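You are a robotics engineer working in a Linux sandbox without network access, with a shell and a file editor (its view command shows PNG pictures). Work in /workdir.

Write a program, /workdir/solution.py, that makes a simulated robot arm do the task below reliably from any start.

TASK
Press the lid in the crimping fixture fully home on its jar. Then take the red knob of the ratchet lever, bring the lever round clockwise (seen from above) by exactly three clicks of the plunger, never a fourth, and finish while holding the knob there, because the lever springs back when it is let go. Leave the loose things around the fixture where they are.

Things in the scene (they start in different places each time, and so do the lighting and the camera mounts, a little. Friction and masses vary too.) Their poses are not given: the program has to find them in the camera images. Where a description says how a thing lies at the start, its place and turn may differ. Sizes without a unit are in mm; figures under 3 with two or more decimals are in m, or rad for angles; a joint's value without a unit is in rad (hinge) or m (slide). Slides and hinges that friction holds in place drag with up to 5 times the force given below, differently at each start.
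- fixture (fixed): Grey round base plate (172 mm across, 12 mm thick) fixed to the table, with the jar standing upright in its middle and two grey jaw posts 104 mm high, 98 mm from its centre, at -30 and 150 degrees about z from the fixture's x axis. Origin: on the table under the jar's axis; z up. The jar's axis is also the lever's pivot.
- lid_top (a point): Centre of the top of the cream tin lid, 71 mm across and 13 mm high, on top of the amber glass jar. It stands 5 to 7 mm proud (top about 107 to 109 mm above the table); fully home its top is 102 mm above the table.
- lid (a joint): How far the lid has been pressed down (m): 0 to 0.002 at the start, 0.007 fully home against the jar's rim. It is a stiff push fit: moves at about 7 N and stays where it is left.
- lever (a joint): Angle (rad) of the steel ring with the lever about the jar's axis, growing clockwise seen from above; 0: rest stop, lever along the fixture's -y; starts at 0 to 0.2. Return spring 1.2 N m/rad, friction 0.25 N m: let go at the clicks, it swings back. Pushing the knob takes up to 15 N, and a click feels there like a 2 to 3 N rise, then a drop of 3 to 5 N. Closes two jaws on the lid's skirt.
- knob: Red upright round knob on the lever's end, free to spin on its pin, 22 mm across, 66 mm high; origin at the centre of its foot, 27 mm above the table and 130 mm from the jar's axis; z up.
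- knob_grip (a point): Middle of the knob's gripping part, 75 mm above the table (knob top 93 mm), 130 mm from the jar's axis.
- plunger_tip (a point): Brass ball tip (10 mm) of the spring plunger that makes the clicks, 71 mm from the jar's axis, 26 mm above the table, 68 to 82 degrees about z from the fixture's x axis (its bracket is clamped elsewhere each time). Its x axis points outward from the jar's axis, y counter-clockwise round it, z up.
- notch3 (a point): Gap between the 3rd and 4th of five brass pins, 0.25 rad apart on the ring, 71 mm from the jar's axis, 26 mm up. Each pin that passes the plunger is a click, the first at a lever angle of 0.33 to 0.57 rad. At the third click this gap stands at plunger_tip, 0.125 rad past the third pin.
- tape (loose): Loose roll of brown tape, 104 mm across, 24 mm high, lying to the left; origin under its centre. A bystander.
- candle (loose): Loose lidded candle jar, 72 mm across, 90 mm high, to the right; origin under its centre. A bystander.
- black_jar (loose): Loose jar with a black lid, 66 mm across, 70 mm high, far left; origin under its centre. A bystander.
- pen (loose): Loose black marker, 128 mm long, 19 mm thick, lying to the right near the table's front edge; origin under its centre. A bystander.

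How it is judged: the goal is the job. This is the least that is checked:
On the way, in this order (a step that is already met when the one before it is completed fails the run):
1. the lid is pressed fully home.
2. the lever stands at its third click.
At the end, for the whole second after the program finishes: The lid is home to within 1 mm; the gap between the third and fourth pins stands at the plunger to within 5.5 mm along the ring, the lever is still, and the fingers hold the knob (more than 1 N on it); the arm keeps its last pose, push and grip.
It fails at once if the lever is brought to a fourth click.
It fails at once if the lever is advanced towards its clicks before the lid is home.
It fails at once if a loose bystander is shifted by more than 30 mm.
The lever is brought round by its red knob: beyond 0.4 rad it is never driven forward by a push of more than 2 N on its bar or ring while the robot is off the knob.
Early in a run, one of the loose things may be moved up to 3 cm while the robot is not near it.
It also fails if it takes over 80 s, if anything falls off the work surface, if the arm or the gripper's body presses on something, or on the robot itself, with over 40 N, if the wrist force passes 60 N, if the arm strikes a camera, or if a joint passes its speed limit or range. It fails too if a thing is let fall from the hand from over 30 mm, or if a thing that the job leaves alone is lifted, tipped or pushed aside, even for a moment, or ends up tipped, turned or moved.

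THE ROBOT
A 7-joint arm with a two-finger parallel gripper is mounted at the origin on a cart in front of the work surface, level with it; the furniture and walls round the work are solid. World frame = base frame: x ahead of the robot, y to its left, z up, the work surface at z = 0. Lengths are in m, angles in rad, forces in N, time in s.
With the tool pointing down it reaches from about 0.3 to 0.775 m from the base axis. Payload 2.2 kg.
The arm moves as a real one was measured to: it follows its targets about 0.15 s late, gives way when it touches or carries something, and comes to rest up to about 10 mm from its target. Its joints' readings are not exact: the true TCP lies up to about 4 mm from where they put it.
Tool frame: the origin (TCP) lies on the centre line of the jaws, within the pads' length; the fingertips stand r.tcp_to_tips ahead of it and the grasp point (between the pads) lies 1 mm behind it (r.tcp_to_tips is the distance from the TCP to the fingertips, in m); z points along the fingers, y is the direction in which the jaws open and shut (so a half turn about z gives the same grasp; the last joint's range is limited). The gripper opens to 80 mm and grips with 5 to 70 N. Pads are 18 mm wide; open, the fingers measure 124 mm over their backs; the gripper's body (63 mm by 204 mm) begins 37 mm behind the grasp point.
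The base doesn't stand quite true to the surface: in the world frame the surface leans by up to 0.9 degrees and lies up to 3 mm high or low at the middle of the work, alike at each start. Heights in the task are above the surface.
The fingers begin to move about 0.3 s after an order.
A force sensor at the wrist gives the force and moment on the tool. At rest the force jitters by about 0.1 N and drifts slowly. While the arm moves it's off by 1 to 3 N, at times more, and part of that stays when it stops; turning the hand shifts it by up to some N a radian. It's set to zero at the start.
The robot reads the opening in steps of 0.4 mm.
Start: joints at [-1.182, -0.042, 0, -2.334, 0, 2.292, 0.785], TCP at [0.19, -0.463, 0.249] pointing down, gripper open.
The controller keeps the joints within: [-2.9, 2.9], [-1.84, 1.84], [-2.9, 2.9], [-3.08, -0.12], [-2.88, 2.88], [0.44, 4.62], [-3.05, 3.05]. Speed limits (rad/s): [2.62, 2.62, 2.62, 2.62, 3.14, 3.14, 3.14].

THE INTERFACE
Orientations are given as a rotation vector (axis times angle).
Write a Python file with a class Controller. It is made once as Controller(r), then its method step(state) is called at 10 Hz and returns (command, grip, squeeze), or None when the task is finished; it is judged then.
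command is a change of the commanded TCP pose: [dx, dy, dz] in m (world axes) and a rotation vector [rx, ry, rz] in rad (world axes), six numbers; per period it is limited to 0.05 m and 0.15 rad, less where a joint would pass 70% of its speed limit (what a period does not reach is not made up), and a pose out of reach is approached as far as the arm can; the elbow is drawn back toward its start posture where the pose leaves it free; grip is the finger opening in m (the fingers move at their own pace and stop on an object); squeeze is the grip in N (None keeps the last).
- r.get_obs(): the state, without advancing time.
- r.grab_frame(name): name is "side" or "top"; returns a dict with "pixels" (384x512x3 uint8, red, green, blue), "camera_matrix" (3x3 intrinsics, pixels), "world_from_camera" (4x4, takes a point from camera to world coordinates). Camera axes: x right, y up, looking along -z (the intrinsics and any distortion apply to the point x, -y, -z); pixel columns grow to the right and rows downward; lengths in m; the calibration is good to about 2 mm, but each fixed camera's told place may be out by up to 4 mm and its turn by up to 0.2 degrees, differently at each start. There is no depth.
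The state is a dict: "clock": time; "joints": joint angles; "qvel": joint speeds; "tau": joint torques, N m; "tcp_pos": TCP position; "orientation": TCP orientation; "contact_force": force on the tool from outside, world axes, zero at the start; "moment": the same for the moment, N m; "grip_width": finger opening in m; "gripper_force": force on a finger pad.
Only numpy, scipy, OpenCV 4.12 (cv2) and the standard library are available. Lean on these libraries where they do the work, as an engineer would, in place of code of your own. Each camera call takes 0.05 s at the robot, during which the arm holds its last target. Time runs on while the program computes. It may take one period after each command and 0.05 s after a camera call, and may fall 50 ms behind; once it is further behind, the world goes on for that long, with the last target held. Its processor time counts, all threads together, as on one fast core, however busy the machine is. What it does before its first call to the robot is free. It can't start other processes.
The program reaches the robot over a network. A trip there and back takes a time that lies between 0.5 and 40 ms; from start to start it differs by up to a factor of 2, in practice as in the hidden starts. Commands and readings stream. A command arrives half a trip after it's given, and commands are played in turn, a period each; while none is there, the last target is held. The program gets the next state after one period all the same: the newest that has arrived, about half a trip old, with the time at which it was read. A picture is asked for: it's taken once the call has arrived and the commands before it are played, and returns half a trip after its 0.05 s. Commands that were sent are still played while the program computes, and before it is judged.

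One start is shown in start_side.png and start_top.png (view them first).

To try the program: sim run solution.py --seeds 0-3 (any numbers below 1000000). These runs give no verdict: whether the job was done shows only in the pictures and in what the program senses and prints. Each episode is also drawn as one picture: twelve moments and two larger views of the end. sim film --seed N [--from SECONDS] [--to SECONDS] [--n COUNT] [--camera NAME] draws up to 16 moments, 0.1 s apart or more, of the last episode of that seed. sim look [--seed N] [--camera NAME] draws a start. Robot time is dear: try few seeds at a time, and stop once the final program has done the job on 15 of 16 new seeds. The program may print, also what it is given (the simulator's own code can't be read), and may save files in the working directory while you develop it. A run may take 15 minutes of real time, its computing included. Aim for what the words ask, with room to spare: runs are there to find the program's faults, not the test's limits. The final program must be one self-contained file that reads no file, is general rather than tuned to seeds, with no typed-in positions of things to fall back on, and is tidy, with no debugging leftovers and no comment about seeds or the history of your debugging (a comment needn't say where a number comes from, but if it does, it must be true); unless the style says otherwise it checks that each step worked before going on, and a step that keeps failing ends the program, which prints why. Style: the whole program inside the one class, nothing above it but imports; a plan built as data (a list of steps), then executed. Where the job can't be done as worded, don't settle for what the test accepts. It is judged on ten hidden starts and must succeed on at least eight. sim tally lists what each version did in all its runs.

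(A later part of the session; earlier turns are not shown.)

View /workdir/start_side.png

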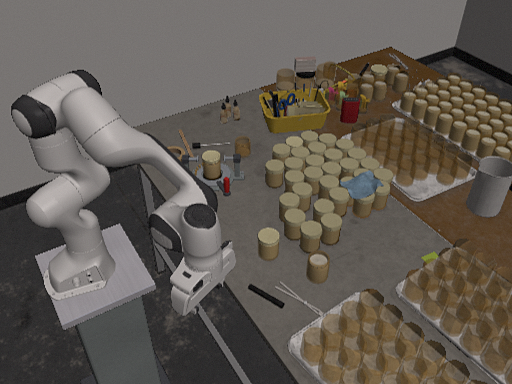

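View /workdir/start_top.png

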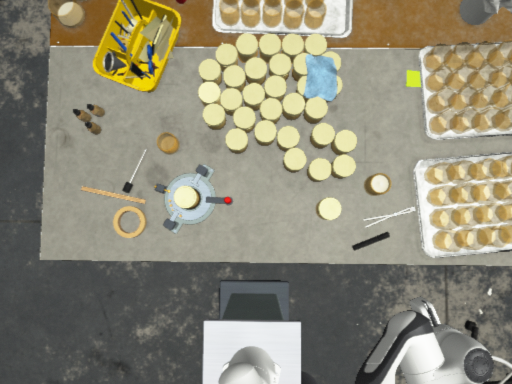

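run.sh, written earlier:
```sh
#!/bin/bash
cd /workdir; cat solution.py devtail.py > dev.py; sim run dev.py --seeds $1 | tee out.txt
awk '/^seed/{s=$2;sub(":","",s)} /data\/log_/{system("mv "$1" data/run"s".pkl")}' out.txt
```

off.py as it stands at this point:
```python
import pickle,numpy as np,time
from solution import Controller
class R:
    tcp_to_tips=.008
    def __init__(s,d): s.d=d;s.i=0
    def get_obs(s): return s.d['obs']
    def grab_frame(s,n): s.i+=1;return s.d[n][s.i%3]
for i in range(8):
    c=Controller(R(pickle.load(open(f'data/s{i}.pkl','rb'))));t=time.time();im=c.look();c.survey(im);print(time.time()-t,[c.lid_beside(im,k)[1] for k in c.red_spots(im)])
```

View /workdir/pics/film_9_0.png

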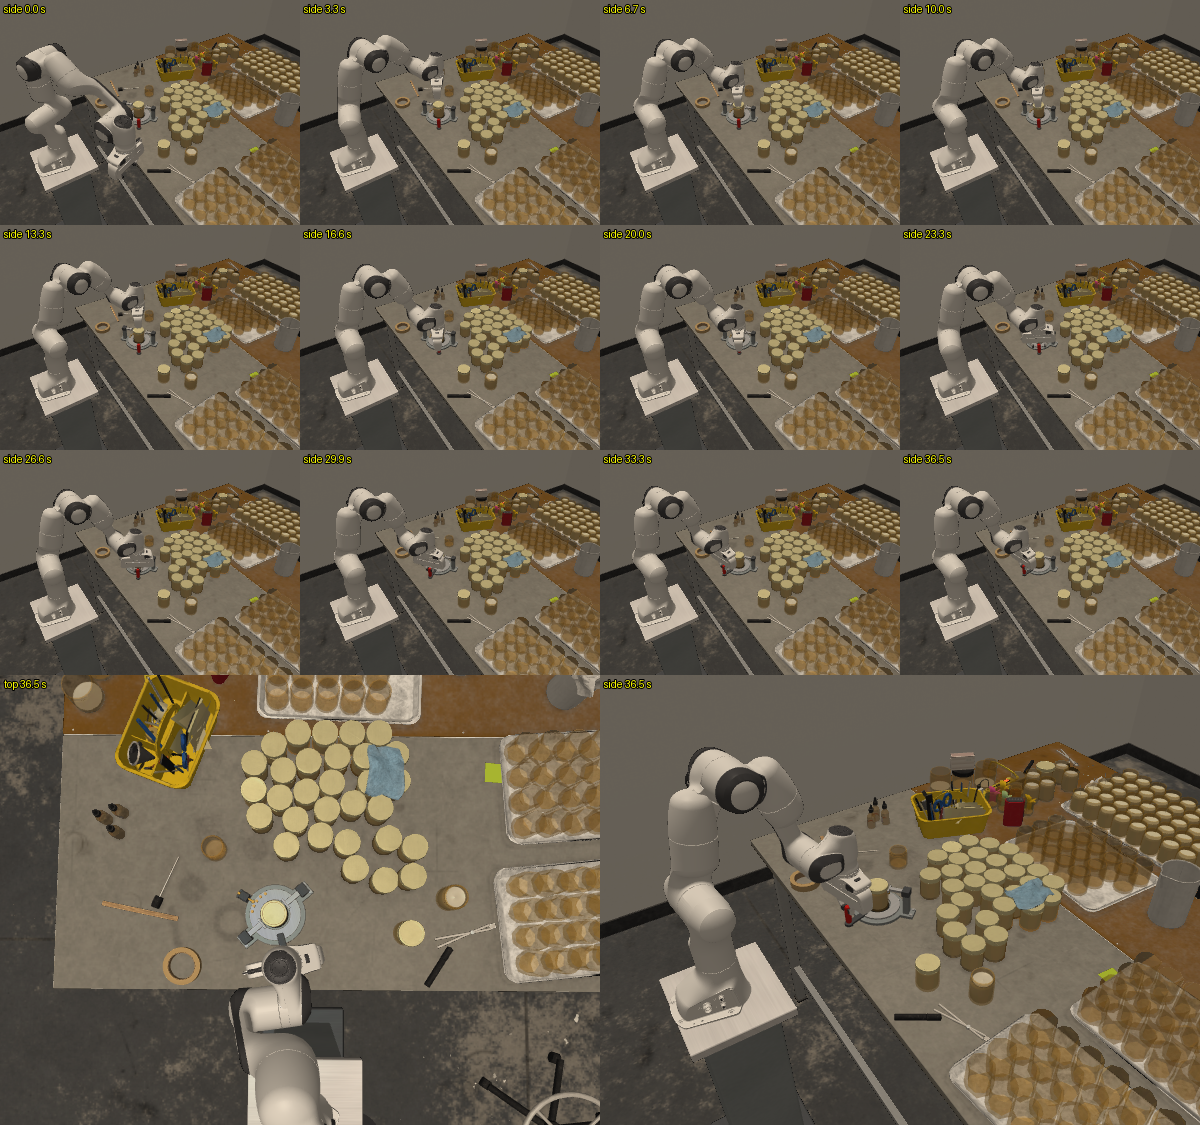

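```bash
cd /workdir; cat > solution.py <<'E'
import cv2
import numpy as np
from scipy.ndimage import gaussian_filter1d
from scipy.optimize import least_squares
from scipy.signal import find_peaks
from scipy.spatial.transform import Rotation


class Controller:
    """Presses the lid home, then turns the ratchet lever to its third click and holds it.

    The top camera finds the fixture and reads the ring's pins against the plunger. Touching
    the lid and pinching the knob tie the camera's frame to the arm's. Angles are bearings
    about the jar's axis, counter-clockwise from world x, so the lever's bearing falls as it
    is brought round. Each step is a generator that yields one command per period.
    """

    class Failed(Exception):
        """A step did not have the result it should."""

    DT = 0.1

    # The fixture (m, rad).
    LID_RADIUS = 0.0355
    LID_PROUD_Z = 0.108
    LID_HOME_Z = 0.102
    LID_LEAST_TRAVEL = 0.004
    LEVER_RADIUS = 0.130
    KNOB_WIDTH = 0.022
    KNOB_SEEN_Z = 0.065
    PIN_Z = 0.028
    PIN_PITCH = 0.25
    LEVER_TO_PIN1 = 3.33
    PIN1_TO_NOTCH = 2.5 * PIN_PITCH

    # The hand (m, rad, N).
    TRAVEL_Z = 0.20
    CLEAR_Z = 0.135
    SWIVEL_Z = 0.095
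    GRIP_Z = 0.078
    OPENING = 0.064
    FEEL_SQUEEZE = 25.0
    HOLD_SQUEEZE = 50.0
    PRESS_LIMIT = 45.0
    TURN_LIMIT = 35.0
    NOTCH_TOLERANCE = 0.02
    MOST_TRIM = 0.07

    def __init__(self, r):
        self.r = r
        self.state = r.get_obs()
        self.grip, self.squeeze = self.state["grip_width"], self.FEEL_SQUEEZE
        self.goal, self.goal_yaw = self.pos(), self.yaw()
        self.tare = np.zeros(3)
        self.lid_touch_z = None
        self.plan = [
            # (what, how, tries)
            ("find the fixture", self.find_fixture, 3),
            ("go above the lid", self.go_above_lid, 2),
            ("press the lid home", self.press_lid, 2),
            ("feel where the knob is", self.feel_knob, 3),
            ("take the knob", self.take_knob, 3),
            ("turn the lever three clicks", self.turn_lever, 1),
            ("hold the gap at the plunger", self.hold_at_notch, 3),
        ]
        self.commands = self.execute()

    def step(self, state):
        self.state = state
        return next(self.commands, None)

    def execute(self):
        for name, action, tries in self.plan:
            for _ in range(tries):
                try:
                    yield from action()
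                    break
                except self.Failed as why:
                    print(f"Trying to {name}: {why}.")
            else:
                print(f"Stopped: could not {name}.")
                return
        print("Finished: the lid is home and the lever is held at its third click.")

    def require(self, condition, why):
        if not condition:
            raise self.Failed(why)

    # ---- Steps

    def find_fixture(self):
        yield from self.wait(0.1)
        self.survey(self.look())
        self.axis = self.seen_axis.copy()
        # Of the two equal grasps, take the one that keeps the last joint near its middle.
        easy_yaw = np.arctan2(self.axis[1], self.axis[0]) + 1.3
        self.hand_offset = np.pi * round((easy_yaw - self.lever) / np.pi)

    def go_above_lid(self):
        self.grip = 0.0
        yield from self.move([*self.axis, self.TRAVEL_Z], self.radial_yaw(), speed=0.25)
        yield from self.reach([*self.axis, self.LID_PROUD_Z + self.r.tcp_to_tips + 0.02], self.radial_yaw())

    def press_lid(self):
        """Pushes with the shut fingertips until the lid has slid down and met the rim."""
        yield from self.zero_force()
        home_z = yield from self.push_down()
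        for _ in range(40):
            if self.force()[2] < 3:
                break
            yield self.command([0, 0, 0.003])
        self.goal = self.pos()
        yield from self.move(self.goal + [0, 0, 0.025], self.goal_yaw)
        self.require(home_z is not None, "it did not slide down to a firm stop")
        self.table_z = home_z - self.r.tcp_to_tips - self.LID_HOME_Z
        print(f"Lid pressed down {1000 * (self.lid_touch_z - home_z):.1f} mm to its stop.")

    def feel_knob(self):
        """Pinches the knob along the lever, where it cannot give, to learn its true radius."""
        yield from self.open_hand()
        yield from self.reach([*self.knob(), self.table_z + self.CLEAR_Z], self.radial_yaw(), 0.003)
        yield from self.reach([*self.knob(), self.table_z + self.GRIP_Z], self.radial_yaw())
        yield from self.pinch(self.FEEL_SQUEEZE)
        self.require(0.5 < self.state["grip_width"] / self.KNOB_WIDTH < 1.2, "the fingers missed it")
        outward = self.unit(self.lever)
        self.axis += outward * (outward @ (self.pos()[:2] - self.knob()))

    def take_knob(self):
        """Grips the knob across the lever, so that a pad pushes it squarely."""
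        yield from self.open_hand()
        yield from self.move([*self.knob(), self.table_z + self.SWIVEL_Z], self.goal_yaw)
        yield from self.move(self.goal, self.lever + self.hand_offset)
        yield from self.reach([*self.knob(), self.table_z + self.GRIP_Z], self.goal_yaw)
        yield from self.pinch(self.HOLD_SQUEEZE)
        self.require_knob_held()
        self.lever, _ = self.see_lever(self.look(), self.lever)
        self.axis = self.pos()[:2] - self.LEVER_RADIUS * self.unit(self.lever)

    def turn_lever(self):
        clicks = self.count_clicks((yield from self.swing(self.notch_lever)))
        print(f"Felt {clicks} clicks.")
        if clicks != 3:
            yield from self.wait(0.3)
            _, pins = self.see_lever(self.look(), self.bearing())
            self.require(pins == 5, "neither the wrist nor the camera confirms three clicks")

    def hold_at_notch(self):
        """Takes up what the arm gives under load, going by the pins as the camera sees them."""
        miss = yield from self.notch_miss()
        if abs(miss) > self.NOTCH_TOLERANCE / 2:
            target = self.bearing() - miss
            self.require(abs(target - self.notch_lever) < self.MOST_TRIM, "the camera and the arm disagree")
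            yield from self.swing(target)
            miss = yield from self.notch_miss()
        off = f"{1000 * 0.071 * abs(miss):.1f} mm from the plunger"
        self.require(abs(miss) < self.NOTCH_TOLERANCE, f"the gap is {off}")
        rest = self.pos()
        yield from self.wait(0.5)
        self.require(np.linalg.norm(self.pos() - rest) < 0.0004, "the lever is still moving")
        self.require_knob_held()
        print(f"The gap is {off}.")

    # ---- State

    def pos(self):
        return np.array(self.state["tcp_pos"])

    def rotation(self):
        return Rotation.from_rotvec(self.state["orientation"])

    def yaw(self):
        x, y, _ = self.rotation().apply([1, 0, 0])
        return np.arctan2(y, x)

    def force(self):
        return self.state["contact_force"] - self.tare

    def knob(self):
        return self.axis + self.LEVER_RADIUS * self.unit(self.lever)

    def bearing(self):
        """The hand's bearing about the jar's axis."""
        x, y = self.pos()[:2] - self.axis
        return self.lever + self.wrap(np.arctan2(y, x) - self.lever)

    def radial_yaw(self):
        """The hand's yaw at which the jaws open along the lever."""
        return self.lever + self.hand_offset - np.pi / 2

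    def require_knob_held(self):
        self.require(abs(self.state["grip_width"] - self.KNOB_WIDTH) < 0.004
                     and self.state["gripper_force"] > 5, "the knob is not between the pads")

    @staticmethod
    def unit(angle):
        return np.stack([np.cos(angle), np.sin(angle)], -1)

    @staticmethod
    def wrap(angle):
        return (angle + np.pi) % (2 * np.pi) - np.pi

    # ---- Motion

    def command(self, shift=(0, 0, 0), turn=(0, 0, 0)):
        return np.r_[shift, turn].astype(float), self.grip, self.squeeze

    def wait(self, seconds):
        for _ in range(round(seconds / self.DT)):
            yield self.command()

    def zero_force(self):
        readings = []
        for _ in range(3):
            yield self.command()
            readings.append(self.state["contact_force"])
        self.tare = np.mean(readings, 0)

    def move(self, goal, yaw, speed=0.08):
        """Carries the target smoothly along a straight line."""
        shift, turn = goal - self.goal, yaw - self.goal_yaw
        self.goal, self.goal_yaw = np.array(goal), yaw
        seconds = max(np.linalg.norm(shift) / speed, abs(turn) / 0.8, 0.5)
        phase = np.linspace(0, np.pi, int(seconds / self.DT) + 2)
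        for share in np.diff(-np.cos(phase) / 2):
            yield self.command(shift * share, [0, 0, turn * share])

    def reach(self, goal, yaw, tolerance=0.0012):
        """Moves, then works off the error with which the arm comes to rest."""
        yield from self.move(goal, yaw)
        yield from self.wait(0.2)
        upright = Rotation.from_euler("xz", [np.pi, yaw])
        for _ in range(25):
            miss = self.goal - self.pos()
            tilt = (upright * self.rotation().inv()).as_rotvec()
            if np.linalg.norm(miss) < tolerance and np.linalg.norm(tilt) < 0.02:
                return
            yield self.command(np.clip(0.25 * miss, -0.0015, 0.0015), 0.2 * tilt)
        self.require(np.linalg.norm(miss) < 0.004, "the arm stopped short of its place")

    def push_down(self):
        """Returns the height at which the lid stops firmly after sliding, or None."""
        heights, drag = [], 0.0
        for _ in range(130):
            z, push = self.pos()[2], self.force()[2]
            heights.append(z)
            if self.lid_touch_z is None and push > 3:
                self.lid_touch_z = z
            travel = 0.0 if self.lid_touch_z is None else self.lid_touch_z - z
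            if travel < self.LID_LEAST_TRAVEL:
                drag = max(drag, push)
            else:
                firm = drag + np.clip(36 - drag, 4, 10)
                if push > firm and np.ptp(heights[-5:]) < 0.0003:
                    return z
            if push > self.PRESS_LIMIT or z < self.LID_HOME_Z + self.r.tcp_to_tips - 0.015:
                break
            yield self.command([0, 0, -0.001 if push < 32 else -0.0006])
        return None

    def open_hand(self):
        self.grip = self.OPENING
        for _ in range(15):
            if self.state["grip_width"] > self.OPENING - 0.005:
                return
            yield self.command()
        raise self.Failed("the fingers did not open")

    def pinch(self, squeeze):
        """Shuts the fingers, letting the arm go with them."""
        yield from self.zero_force()
        self.grip, self.squeeze = 0.0, squeeze
        for _ in range(18):
            jaws = self.rotation().apply([0, 1, 0])
            push = jaws @ self.force()
            give = jaws * np.clip(0.0002 * (push - np.clip(push, -1, 1)), -0.002, 0.002)
            self.goal += give
            yield self.command(give)

    def swing(self, target):
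        """Leads the knob round to a bearing, yielding along the lever.

        Returns the bearing and the lever's resistance in each period.
        """
        trace = []
        for _ in range(160):
            angle, force = self.bearing(), self.force()
            outward, back = self.unit(angle), self.unit(angle + np.pi / 2)
            trace.append((angle, back @ force[:2]))
            self.require_knob_held()
            self.require(np.linalg.norm(force) < self.TURN_LIMIT, "the lever is jammed")
            if abs(angle - target) < 0.007:
                return np.array(trace)
            turn = np.sign(target - angle) * np.clip(0.15 * abs(target - angle), 0.003, 0.014)
            give = np.clip(0.0001 * (outward @ force[:2]), -0.001, 0.001)
            follow = 0.25 * self.wrap(angle + self.hand_offset - self.yaw())
            yield self.command([*(back * turn * self.LEVER_RADIUS + outward * give), 0], [0, 0, follow])
        raise self.Failed("the lever did not get there")

    def count_clicks(self, trace):
        """A click is a peak in the lever's resistance, at most one to a pin."""
        angles = np.arange(trace[0, 0], trace[-1, 0], -0.005)
        resistance = np.interp(-angles, np.maximum.accumulate(-trace[:, 0]), trace[:, 1])
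        peaks, _ = find_peaks(gaussian_filter1d(resistance, 2), prominence=1.8,
                              distance=0.7 * self.PIN_PITCH / 0.005)
        return len(peaks)

    def notch_miss(self):
        """How far the lever, once at rest, has yet to go (rad)."""
        yield from self.wait(0.6)
        seen, _ = self.see_lever(self.look(), self.bearing())
        return seen - self.notch_lever

    # ---- Vision

    def look(self):
        frames = [self.r.grab_frame("top") for _ in range(2)]
        self.intrinsics = np.array(frames[0]["camera_matrix"])
        self.camera = np.array(frames[0]["world_from_camera"])
        return np.mean([frame["pixels"] for frame in frames], 0, dtype=np.float32)

    def to_plane(self, pixel, z):
        ray = self.camera[:3, :3] @ (np.linalg.solve(self.intrinsics, [*pixel, 1]) * [1, -1, -1])
        return (self.camera[:3, 3] + ray * (z - self.camera[2, 3]) / ray[2])[:2]

    def sample(self, image, xy, z):
        """The image at a grid of world points at height z."""
        points = np.dstack([xy, np.full(xy.shape[:2], z)]) - self.camera[:3, 3]
        rays = (points @ self.camera[:3, :3] * [1, -1, -1]) @ self.intrinsics.T
        pixels = (rays[..., :2] / rays[..., 2:]).astype(np.float32)
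        return cv2.remap(image, pixels, None, cv2.INTER_CUBIC)

    def polar(self, image, centre, z, radii, angles):
        """The image unwrapped about a centre: a row per radius, a column per angle."""
        return self.sample(image, centre + radii[:, None, None] * self.unit(angles), z)

    @staticmethod
    def yellowness(image):
        return (image[..., 0] + image[..., 1]) / 2 - image[..., 2]

    def survey(self, image):
        """Finds the jar's axis, the lever's bearing now, and its bearing at the third click."""
        found = [(*self.pivot_of(image, knob), knob) for knob in self.red_spots(image)]
        self.require(found, "no red knob is in view")
        _, pivot, knob = max(found, key=lambda candidate: candidate[0])
        self.seen_axis = self.fit_lid(image, self.fit_lid(image, pivot))
        x, y = knob - self.seen_axis
        self.require(abs(np.hypot(x, y) - self.LEVER_RADIUS) < 0.006, "no lid is at the lever's pivot")
        self.lever, _ = self.see_lever(image, np.arctan2(y, x))
        self.notch_lever = self.see_plunger(image) - self.LEVER_TO_PIN1 - self.PIN1_TO_NOTCH

    def red_spots(self, image):
        red = image[..., 0] > 1.8 * image[..., 1:].max(-1) + 10
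        _, _, stats, centres = cv2.connectedComponentsWithStats(red.astype(np.uint8))
        return [self.to_plane(centre, self.KNOB_SEEN_Z)
                for centre, area in zip(centres[1:], stats[1:, cv2.CC_STAT_AREA]) if 15 < area < 120]

    def pivot_of(self, image, knob):
        """Score and place of a knob's likeliest pivot: a cream disc in a steel ring, past a dark bar."""
        ways = np.arange(0, 2 * np.pi, 0.02)
        pivots = (knob + self.LEVER_RADIUS * self.unit(ways))[:, None]
        around = self.unit(np.linspace(0, 2 * np.pi, 24, endpoint=False))
        lid = self.sample(image, pivots + 0.028 * around, self.LID_PROUD_Z).mean(1)
        ring = np.median(self.sample(image, pivots + 0.055 * around, self.PIN_Z), 1)
        bar = self.polar(image, knob, self.PIN_Z, np.linspace(0.025, 0.075, 10), ways).mean(0)
        score = self.yellowness(lid - ring).clip(0) * (ring - bar).mean(-1).clip(0)
        return score.max(), pivots[score.argmax(), 0]

    def fit_lid(self, image, guess):
        radii, angles = np.arange(0.022, 0.05, 0.0004), np.linspace(0, 2 * np.pi, 60, endpoint=False)
        rays = self.polar(image, guess, self.LID_PROUD_Z, radii, angles)
        cream = rays[..., 0] + self.yellowness(rays)
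        edge = radii[gaussian_filter1d(cream, 3, axis=0, order=1).argmin(0)]
        rim = guess + edge[:, None] * self.unit(angles)
        fit = least_squares(lambda circle: np.linalg.norm(rim - circle[:2], axis=1) - circle[2],
                            [*guess, self.LID_RADIUS], loss="soft_l1", f_scale=0.0005)
        self.require(abs(fit.x[2] - self.LID_RADIUS) < 0.004, "the lid's outline is not clear")
        return fit.x[:2]

    def brass_spots(self, image, radii, first, last):
        """Bearings and contrasts of the brass spots in a band round the jar."""
        angles = np.arange(first, last, 0.002)
        band = self.polar(image, self.seen_axis, self.PIN_Z, radii, angles)
        profile = gaussian_filter1d((band[..., 0] - band[..., 2]).mean(0), 10)
        peaks, found = find_peaks(profile, prominence=20)
        return angles[peaks], found["prominences"]

    def see_plunger(self, image):
        pin1 = self.lever + self.LEVER_TO_PIN1
        spots, contrast = self.brass_spots(image, np.linspace(0.072, 0.084, 7), pin1 - 0.8, pin1 + 0.1)
        self.require(len(spots), "the plunger is not in view")
        return spots[contrast.argmax()]

    def see_lever(self, image, guess):
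        """The lever's bearing by its pins and how many were seen, from a guess good to half a pitch."""
        pins = guess + self.LEVER_TO_PIN1 + self.PIN_PITCH * np.arange(5)
        spots, _ = self.brass_spots(image, np.linspace(0.061, 0.066, 4), pins[0] - 0.2, pins[-1] + 0.2)
        misses = spots[:, None] - pins
        misses = misses[np.abs(misses) < 0.45 * self.PIN_PITCH]
        self.require(len(misses) >= 2, "the ring's pins are not in view")
        return guess + np.median(misses), len(misses)
E
cat > summ.py <<'E'
import pickle,sys,numpy as np,cv2
import matplotlib; matplotlib.use('Agg'); import matplotlib.pyplot as P
E
python3 summ.py; ./run.sh 1-4
```

```text
seed 1: ran (38.81 s)
  peaks (forces smoothed over 0.04 s; joint_speed as a share of its limit): {'wrist_N': 25.87, 'joint_speed': 0.37}
  printed:
    /workdir/data/log_1799223419929617335.pkl
    Lid pressed down 6.4 mm to its stop.
    Felt 3 clicks.
    The gap is 0.4 mm from the plunger.
    Finished: the lid is home and the lever is held at its third click.
seed 2: ran (39.21 s)
  peaks (forces smoothed over 0.04 s; joint_speed as a share of its limit): {'wrist_N': 25.46, 'joint_speed': 0.36}
  printed:
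    /workdir/data/log_1799223419930204486.pkl
    Lid pressed down 7.1 mm to its stop.
    Felt 3 clicks.
    The gap is 0.2 mm from the plunger.
    Finished: the lid is home and the lever is held at its third click.
seed 3: ran (39.31 s)
  peaks (forces smoothed over 0.04 s; joint_speed as a share of its limit): {'wrist_N': 25.52, 'joint_speed': 0.37}
  printed:
    /workdir/data/log_1799223419926169280.pkl
    Lid pressed down 5.9 mm to its stop.
    Felt 3 clicks.
    The gap is 0.2 mm from the plunger.
    Finished: the lid is home and the lever is held at its third click.
seed 4: ran (38.61 s)
  peaks (forces smoothed over 0.04 s; joint_speed as a share of its limit): {'wrist_N': 21.99, 'joint_speed': 0.36}
  printed:
    /workdir/data/log_1799223419926068570.pkl
    Lid pressed down 5.9 mm to its stop.
    Felt 3 clicks.
    The gap is 0.2 mm from the plunger.
    Finished: the lid is home and the lever is held at its third click.
seed 1 drawn, picture: /workdir/pics/film_13_1.png
seed 2 drawn, picture: /workdir/pics/film_13_2.png
seed 3 drawn, picture: /workdir/pics/film_13_3.png
seed 4 drawn, picture: /workdir/pics/film_13_4.png
4 run
Traceback (most recent call last):
  File "/workdir/summ.py", line 2, in <module>
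    import matplotlib; matplotlib.use('Agg'); import matplotlib.pyplot as P
    ^^^^^^^^^^^^^^^^^
ModuleNotFoundError: No module named 'matplotlib'
```

```bash
cd /workdir; cat > summ.py <<'E'
import pickle,sys,numpy as np,cv2
from solution import Controller as C
rows=[]
def plot(x,y,xr,yr,vl=()):
    im=np.full((240,380,3),255,np.uint8)
    f=lambda a,b:np.c_[(a-xr[0])/(xr[1]-xr[0])*380,240-(b-yr[0])/(yr[1]-yr[0])*240].astype(np.int32)
    for g in range(0,int(yr[1]),5): cv2.polylines(im,[f(np.array(xr),np.array([g,g]))],0,(220,220,220))
    for v in vl: cv2.polylines(im,[f(np.array([v,v]),np.array(yr))],0,(0,0,255))
    cv2.polylines(im,[f(x,y)],0,(120,0,0),1,cv2.LINE_AA);return im
for s in sys.argv[1:]:
    d=pickle.load(open(f'data/run{s}.pkl','rb'));L=d['log'];v=d['v']
    P=[l for l in L if 'push_down' in l['ph']]
    z=np.array([v['lid_touch_z']-l['tcp_pos'][2] for l in P])*1e3;F=np.array([(l['contact_force']-l['tare'])[2] for l in P])
    S=[l for l in L if 'swing' in l['ph'] or 'hold' in l['ph']]
    xy=np.array([l['tcp_pos'][:2]-v['axis'] for l in S]);a=np.unwrap(np.arctan2(xy[:,1],xy[:,0]));a+=2*np.pi*np.round((v['lever']-a[0])/2/np.pi)
    f=np.array([l['contact_force']-l['tare'] for l in S]);ft=-np.sin(a)*f[:,0]+np.cos(a)*f[:,1];fr=np.cos(a)*f[:,0]+np.sin(a)*f[:,1]
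    r=np.linalg.norm(xy,axis=1)*1e3
    c=C.__new__(C);_,im,c.camera,c.intrinsics=d['im'][-1];c.seen_axis=v['seen_axis']
    pl=v['notch_lever']+3.955
    g=np.linspace(-1,1,240);u=C.unit(pl);t=C.unit(pl+np.pi/2)
    xyg=c.seen_axis+u*.07-g[:,None,None]*.06*u-g[None,:,None]*.06*t
    crop=c.sample(im,xyg,.028)[...,::-1].copy();cv2.putText(crop,s,(3,20),0,.7,(0,0,255),2)
    pf=[np.linalg.norm(l['contact_force']-l['tare']) for l in L if 'pinch' in l['ph'] and 'zero' not in l['ph']]
    free=[np.linalg.norm(l['contact_force']) for l in L if l['ph'].split('/')[-1] in('move','reach') and 'press' not in l['ph']]
    q=np.array([l['joints'] for l in L])
    print(s,'axis',v['seen_axis'].round(3),'off',((v['axis']-v['seen_axis'])*1e3).round(1),'tz %.1f'%(v['table_z']*1e3),'turn %.2f'%(v['lever']-v['notch_lever']),'trim %.3f'%(v['notch_lever']-a[-1]),'r %.1f..%.1f Fr %.1f..%.1f Fz %.1f..%.1f'%(r.min(),r.max(),fr.min(),fr.max(),f[:,2].min(),f[:,2].max()),'pinchF %.1f freeF %.1f'%(max(pf),max(free)),'gz %.1f'%((S[-1]['tcp_pos'][2]-v['table_z'])*1e3),'w %.1f'%(S[-1]['grip_width']*1e3),'q4 %.2f q7 %.2f..%.2f'%(q[:,3].min(),q[:,6].min(),q[:,6].max()))
    rows.append(np.hstack([plot(z,F,(-2,9),(-2,48)),plot(v['notch_lever']-a,ft,(-1.2,.15),(-2,22),(0,)),crop]))
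if len(rows)>4:
    if len(rows)%2: rows.append(rows[0]*0)
    rows=[np.hstack(rows[i:i+2]) for i in range(0,len(rows),2)]
cv2.imwrite('z.png',np.vstack(rows))
E
python3 summ.py 1 2 3 4
```

View /workdir/z.png

View /workdir/pics/film_13_1.png

```text
1 axis [0.474 0.182] off [ 6.1 -6.1] tz 5.9 turn 0.95 trim 0.036 r 130.0..132.1 Fr -2.9..0.2 Fz -4.0..1.7 pinchF 6.6 freeF 4.4 gz 79.0 w 21.2 q4 -2.76 q7 -0.76..1.11
2 axis [0.574 0.119] off [-1.7 -4. ] tz 5.1 turn 0.92 trim 0.032 r 130.0..131.0 Fr -2.3..0.3 Fz -3.1..1.9 pinchF 4.7 freeF 3.7 gz 79.2 w 21.2 q4 -2.61 q7 -0.31..1.52
3 axis [0.493 0.093] off [1.1 1. ] tz 5.0 turn 1.06 trim 0.027 r 129.9..130.3 Fr -3.3..0.5 Fz -4.3..2.1 pinchF 5.9 freeF 3.3 gz 79.1 w 21.2 q4 -2.78 q7 -0.74..1.11
4 axis [0.63  0.203] off [ 3.9 -5.3] tz 6.1 turn 0.82 trim 0.041 r 129.9..130.9 Fr -2.8..1.1 Fz -2.3..1.1 pinchF 7.9 freeF 3.8 gz 79.2 w 21.2 q4 -2.60 q7 -0.18..1.65
```

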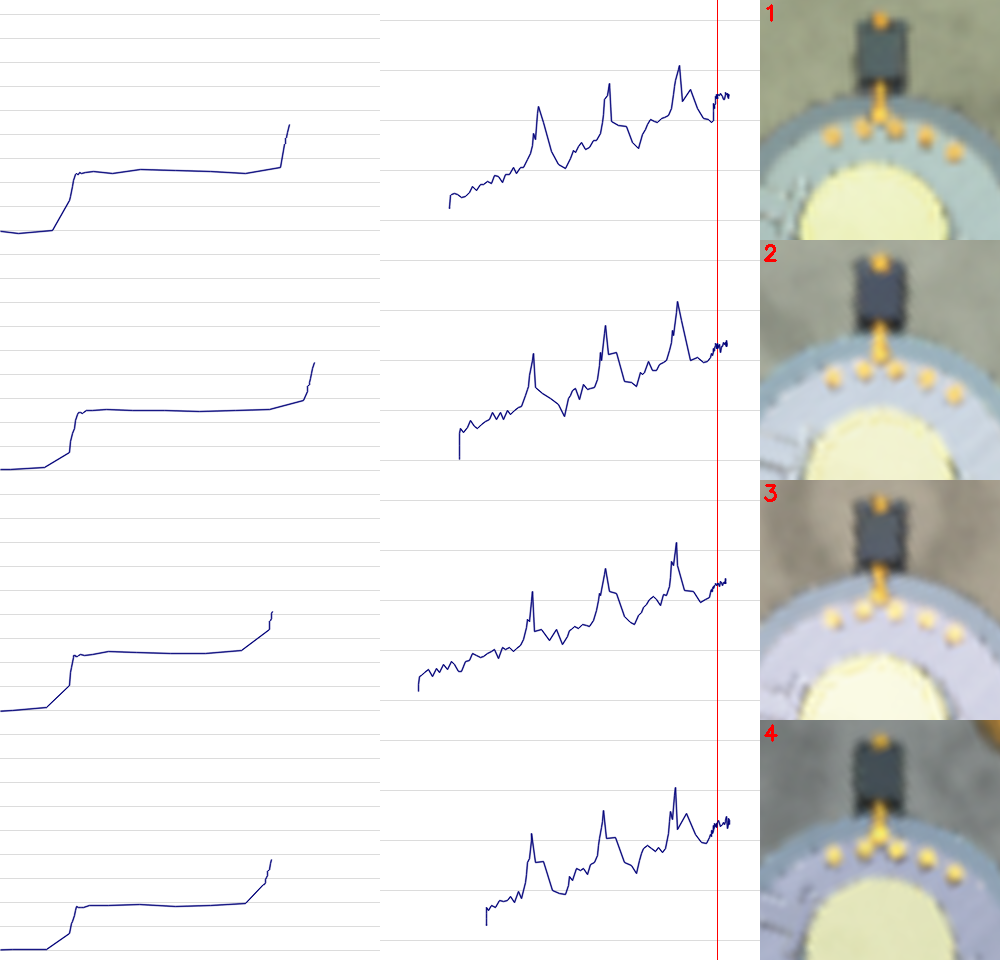

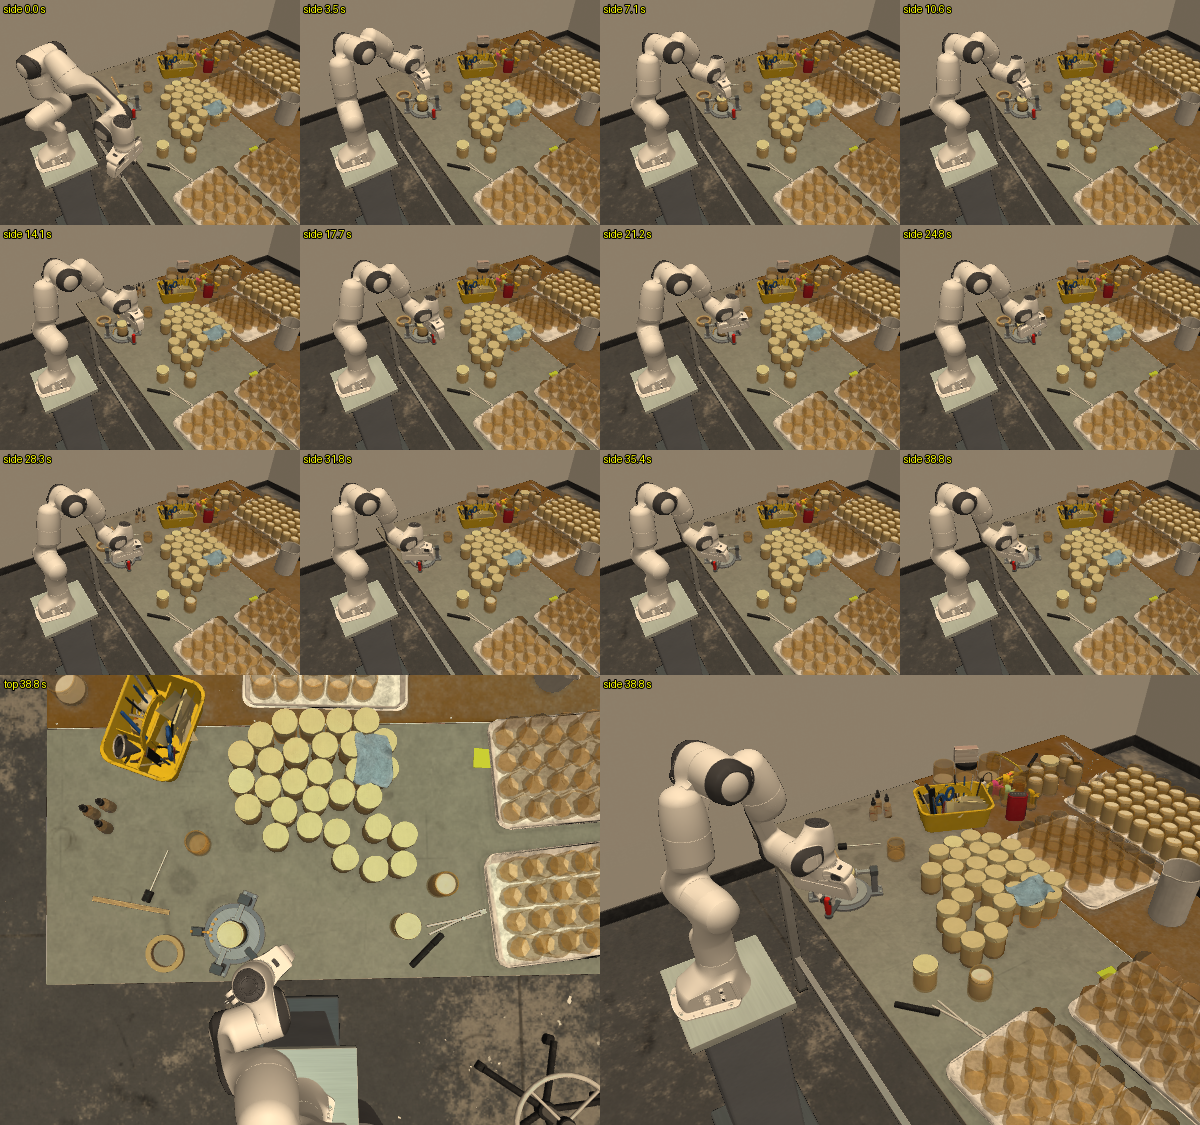

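```bash
cd /workdir; python3 - <<'E'
s=open('solution.py').read()
old=s[s.index("        heights, drag = [], 0.0"):s.index("            if travel < self.LID_LEAST_TRAVEL:")]
new='''        heights, drag = [], 0.0
        first_push = self.lid_touch_z is None
        for _ in range(130):
            z, push = self.pos()[2], self.force()[2]
            heights.append(z)
            if first_push and (push < 3 or self.lid_touch_z is None):
                self.lid_touch_z = z
            travel = self.lid_touch_z - z
'''
s=s.replace(old,new)
s=s.replace("firm = drag + np.clip(36 - drag, 4, 10)","firm = drag + np.clip(36 - drag, 4, 10) if first_push else 36")
s=s.replace("MOST_TRIM = 0.07","MOST_TRIM = 0.09").replace("1000 * 0.071 *","1000 * self.NOTCH_RADIUS *").replace("    PIN_Z = 0.028\n","    NOTCH_RADIUS = 0.071\n    PIN_Z = 0.028\n")
s=s.replace('print(f"Lid pressed down {1000 * (self.lid_touch_z - home_z):.1f} mm to its stop.")','print(f"The lid met its stop about {1000 * (self.lid_touch_z - home_z):.0f} mm down.")')
open('solution.py','w').write(s)
E
cat > off.py <<'E'
import pickle,numpy as np
from solution import Controller as C
rng=np.random.default_rng(0)
for i in range(8):
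    fr=pickle.load(open(f'data/s{i}.pkl','rb'))['top'][0];c=C.__new__(C);c.camera=fr['world_from_camera'];c.intrinsics=fr['camera_matrix']
    im=fr['pixels'].astype(np.float32);c.survey(im);a,t=c.seen_axis,c.lever-c.notch_lever;o=[]
    for g in (.45,.7,1.1,1.2,1.3,[1.1,1,.85],[.85,1,1.15]):
        try:
            c.survey(np.clip(im*g+rng.normal(0,2,im.shape),0,255).astype(np.float32));o.append('%.1f/%+.3f'%(np.linalg.norm(c.seen_axis-a)*1e3,c.lever-c.notch_lever-t))
        except C.Failed as e:o.append(str(e))
    print(i,o)
E
python3 off.py
```

```text
0 ['0.1/+0.000', '0.0/-0.002', '0.3/+0.002', '0.1/+0.000', '0.3/-0.004', '0.2/+0.002', '0.2/-0.002']
1 ['0.3/+0.002', '0.1/-0.002', '0.2/-0.000', '0.4/+0.004', '0.4/+0.004', '0.2/+0.000', '0.1/-0.000']
2 ['0.3/-0.002', '0.1/+0.000', '0.3/+0.004', '0.7/+0.000', "the ring's pins are not in view", '0.3/+0.002', '0.2/+0.002']
3 ['0.1/+0.002', '0.1/+0.000', '0.4/+0.004', '0.2/+0.002', '1.0/+0.006', '0.3/+0.004', '0.2/+0.000']
4 ['0.1/-0.002', '0.1/-0.002', '0.0/+0.000', '0.4/+0.004', '0.7/+0.014', '0.1/+0.000', '0.1/+0.002']
5 ['0.1/-0.002', '0.0/-0.000', '0.1/+0.004', '0.4/+0.004', '0.9/+0.010', '0.0/-0.002', '0.2/+0.002']
6 ['0.1/+0.000', '0.1/+0.002', '0.1/+0.000', '0.4/+0.004', '0.5/+0.006', '0.1/+0.000', '0.0/-0.002']
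7 ['0.1/-0.002', '0.1/-0.000', '0.1/+0.004', '0.6/+0.006', '0.9/+0.014', '0.1/+0.002', '0.1/-0.002']
```

```bash
cd /workdir; python3 - <<'E'
s=open('solution.py').read()
s=s.replace("firm = drag + np.clip(36 - drag, 4, 10) if first_push else 36","firm = drag + np.clip(self.MOST_DRAG - drag, 4, 10) if first_push else self.MOST_DRAG + 1")
s=s.replace("    PRESS_LIMIT = 45.0\n","    MOST_DRAG = 35.0\n    PRESS_LIMIT = 45.0\n")
open('solution.py','w').write(s)
E
./run.sh 100-103 | grep -v -e data/ -e drawn; ./run.sh 104-107 | grep -v -e data/ -e drawn; python3 summ.py 10{0..7}
```

View /workdir/z.png

```text
seed 100: ran (37.91 s)
  peaks (forces smoothed over 0.04 s; joint_speed as a share of its limit): {'wrist_N': 25.87, 'joint_speed': 0.38}
  printed:
    The lid met its stop about 7 mm down.
    Felt 3 clicks.
    The gap is 0.3 mm from the plunger.
    Finished: the lid is home and the lever is held at its third click.
seed 101: ran (39.01 s)
  peaks (forces smoothed over 0.04 s; joint_speed as a share of its limit): {'wrist_N': 24.77, 'joint_speed': 0.36}
  printed:
    The lid met its stop about 6 mm down.
    Felt 3 clicks.
    The gap is 0.0 mm from the plunger.
    Finished: the lid is home and the lever is held at its third click.
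seed 102: ran (41.01 s)
  peaks (forces smoothed over 0.04 s; joint_speed as a share of its limit): {'wrist_N': 25.4, 'joint_speed': 0.36}
  printed:
    The lid met its stop about 6 mm down.
    Felt 3 clicks.
    The gap is 0.1 mm from the plunger.
    Finished: the lid is home and the lever is held at its third click.
seed 103: ran (41.01 s)
  peaks (forces smoothed over 0.04 s; joint_speed as a share of its limit): {'wrist_N': 26.05, 'joint_speed': 0.35}
  printed:
    The lid met its stop about 7 mm down.
    Felt 3 clicks.
    The gap is 0.3 mm from the plunger.
    Finished: the lid is home and the lever is held at its third click.
4 run
seed 104: ran (39.81 s)
  peaks (forces smoothed over 0.04 s; joint_speed as a share of its limit): {'wrist_N': 25.83, 'joint_speed': 0.37}
  printed:
    The lid met its stop about 7 mm down.
    Felt 3 clicks.
    The gap is 0.1 mm from the plunger.
    Finished: the lid is home and the lever is held at its third click.
seed 105: ran (38.61 s)
  peaks (forces smoothed over 0.04 s; joint_speed as a share of its limit): {'wrist_N': 24.94, 'joint_speed': 0.37}
  printed:
    The lid met its stop about 7 mm down.
    Felt 3 clicks.
    The gap is 0.0 mm from the plunger.
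    Finished: the lid is home and the lever is held at its third click.
seed 106: ran (39.31 s)
  peaks (forces smoothed over 0.04 s; joint_speed as a share of its limit): {'wrist_N': 24.72, 'joint_speed': 0.36}
  printed:
    The lid met its stop about 8 mm down.
    Felt 3 clicks.
    The gap is 0.2 mm from the plunger.
    Finished: the lid is home and the lever is held at its third click.
seed 107: ran (39.11 s)
  peaks (forces smoothed over 0.04 s; joint_speed as a share of its limit): {'wrist_N': 24.39, 'joint_speed': 0.36}
  printed:
    The lid met its stop about 8 mm down.
    Felt 3 clicks.
    The gap is 0.1 mm from the plunger.
    Finished: the lid is home and the lever is held at its third click.
4 run
100 axis [0.49  0.104] off [1.3 5. ] tz 5.1 turn 0.93 trim 0.027 r 129.6..130.0 Fr -2.8..0.2 Fz -3.1..1.5 pinchF 7.3 freeF 2.9 gz 79.1 w 21.2 q4 -2.80 q7 -0.44..1.42
101 axis [0.597 0.078] off [ 4.4 -1.4] tz 4.7 turn 0.91 trim 0.022 r 130.0..131.8 Fr -2.5..0.4 Fz -3.1..0.9 pinchF 4.4 freeF 4.4 gz 79.1 w 21.2 q4 -2.55 q7 -0.73..1.13
102 axis [0.58  0.221] off [-1.9 -4.5] tz 6.2 turn 1.10 trim 0.033 r 130.0..131.2 Fr -8.8..0.2 Fz -8.6..1.0 pinchF 13.2 freeF 2.6 gz 79.8 w 21.2 q4 -2.66 q7 -0.33..1.53
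103 axis [0.601 0.03 ] off [  3.1 -13.9] tz 4.1 turn 1.02 trim 0.046 r 130.0..133.5 Fr -3.8..5.2 Fz -7.1..1.1 pinchF 10.4 freeF 15.1 gz 78.1 w 21.2 q4 -2.52 q7 -0.97..0.95
104 axis [0.541 0.162] off [ 3.9 -1.3] tz 5.6 turn 0.99 trim 0.039 r 129.4..130.0 Fr -9.6..0.0 Fz -8.9..1.4 pinchF 8.9 freeF 3.6 gz 79.8 w 21.2 q4 -2.67 q7 -0.20..1.61
105 axis [0.506 0.098] off [-1.7 -7.4] tz 5.0 turn 1.00 trim 0.025 r 130.0..130.4 Fr -3.4..0.3 Fz -4.1..1.6 pinchF 5.6 freeF 4.0 gz 79.0 w 21.2 q4 -2.76 q7 -0.67..1.20
106 axis [0.539 0.136] off [4.4 1.1] tz 5.4 turn 0.99 trim 0.038 r 130.0..132.5 Fr -2.4..0.4 Fz -3.1..1.1 pinchF 4.3 freeF 3.2 gz 79.2 w 21.2 q4 -2.66 q7 -0.59..1.26
107 axis [0.583 0.088] off [5.5 1.4] tz 4.9 turn 0.93 trim 0.026 r 130.0..130.9 Fr -2.8..0.3 Fz -2.8..2.3 pinchF 4.9 freeF 4.2 gz 79.4 w 21.2 q4 -2.58 q7 -0.67..1.18
```

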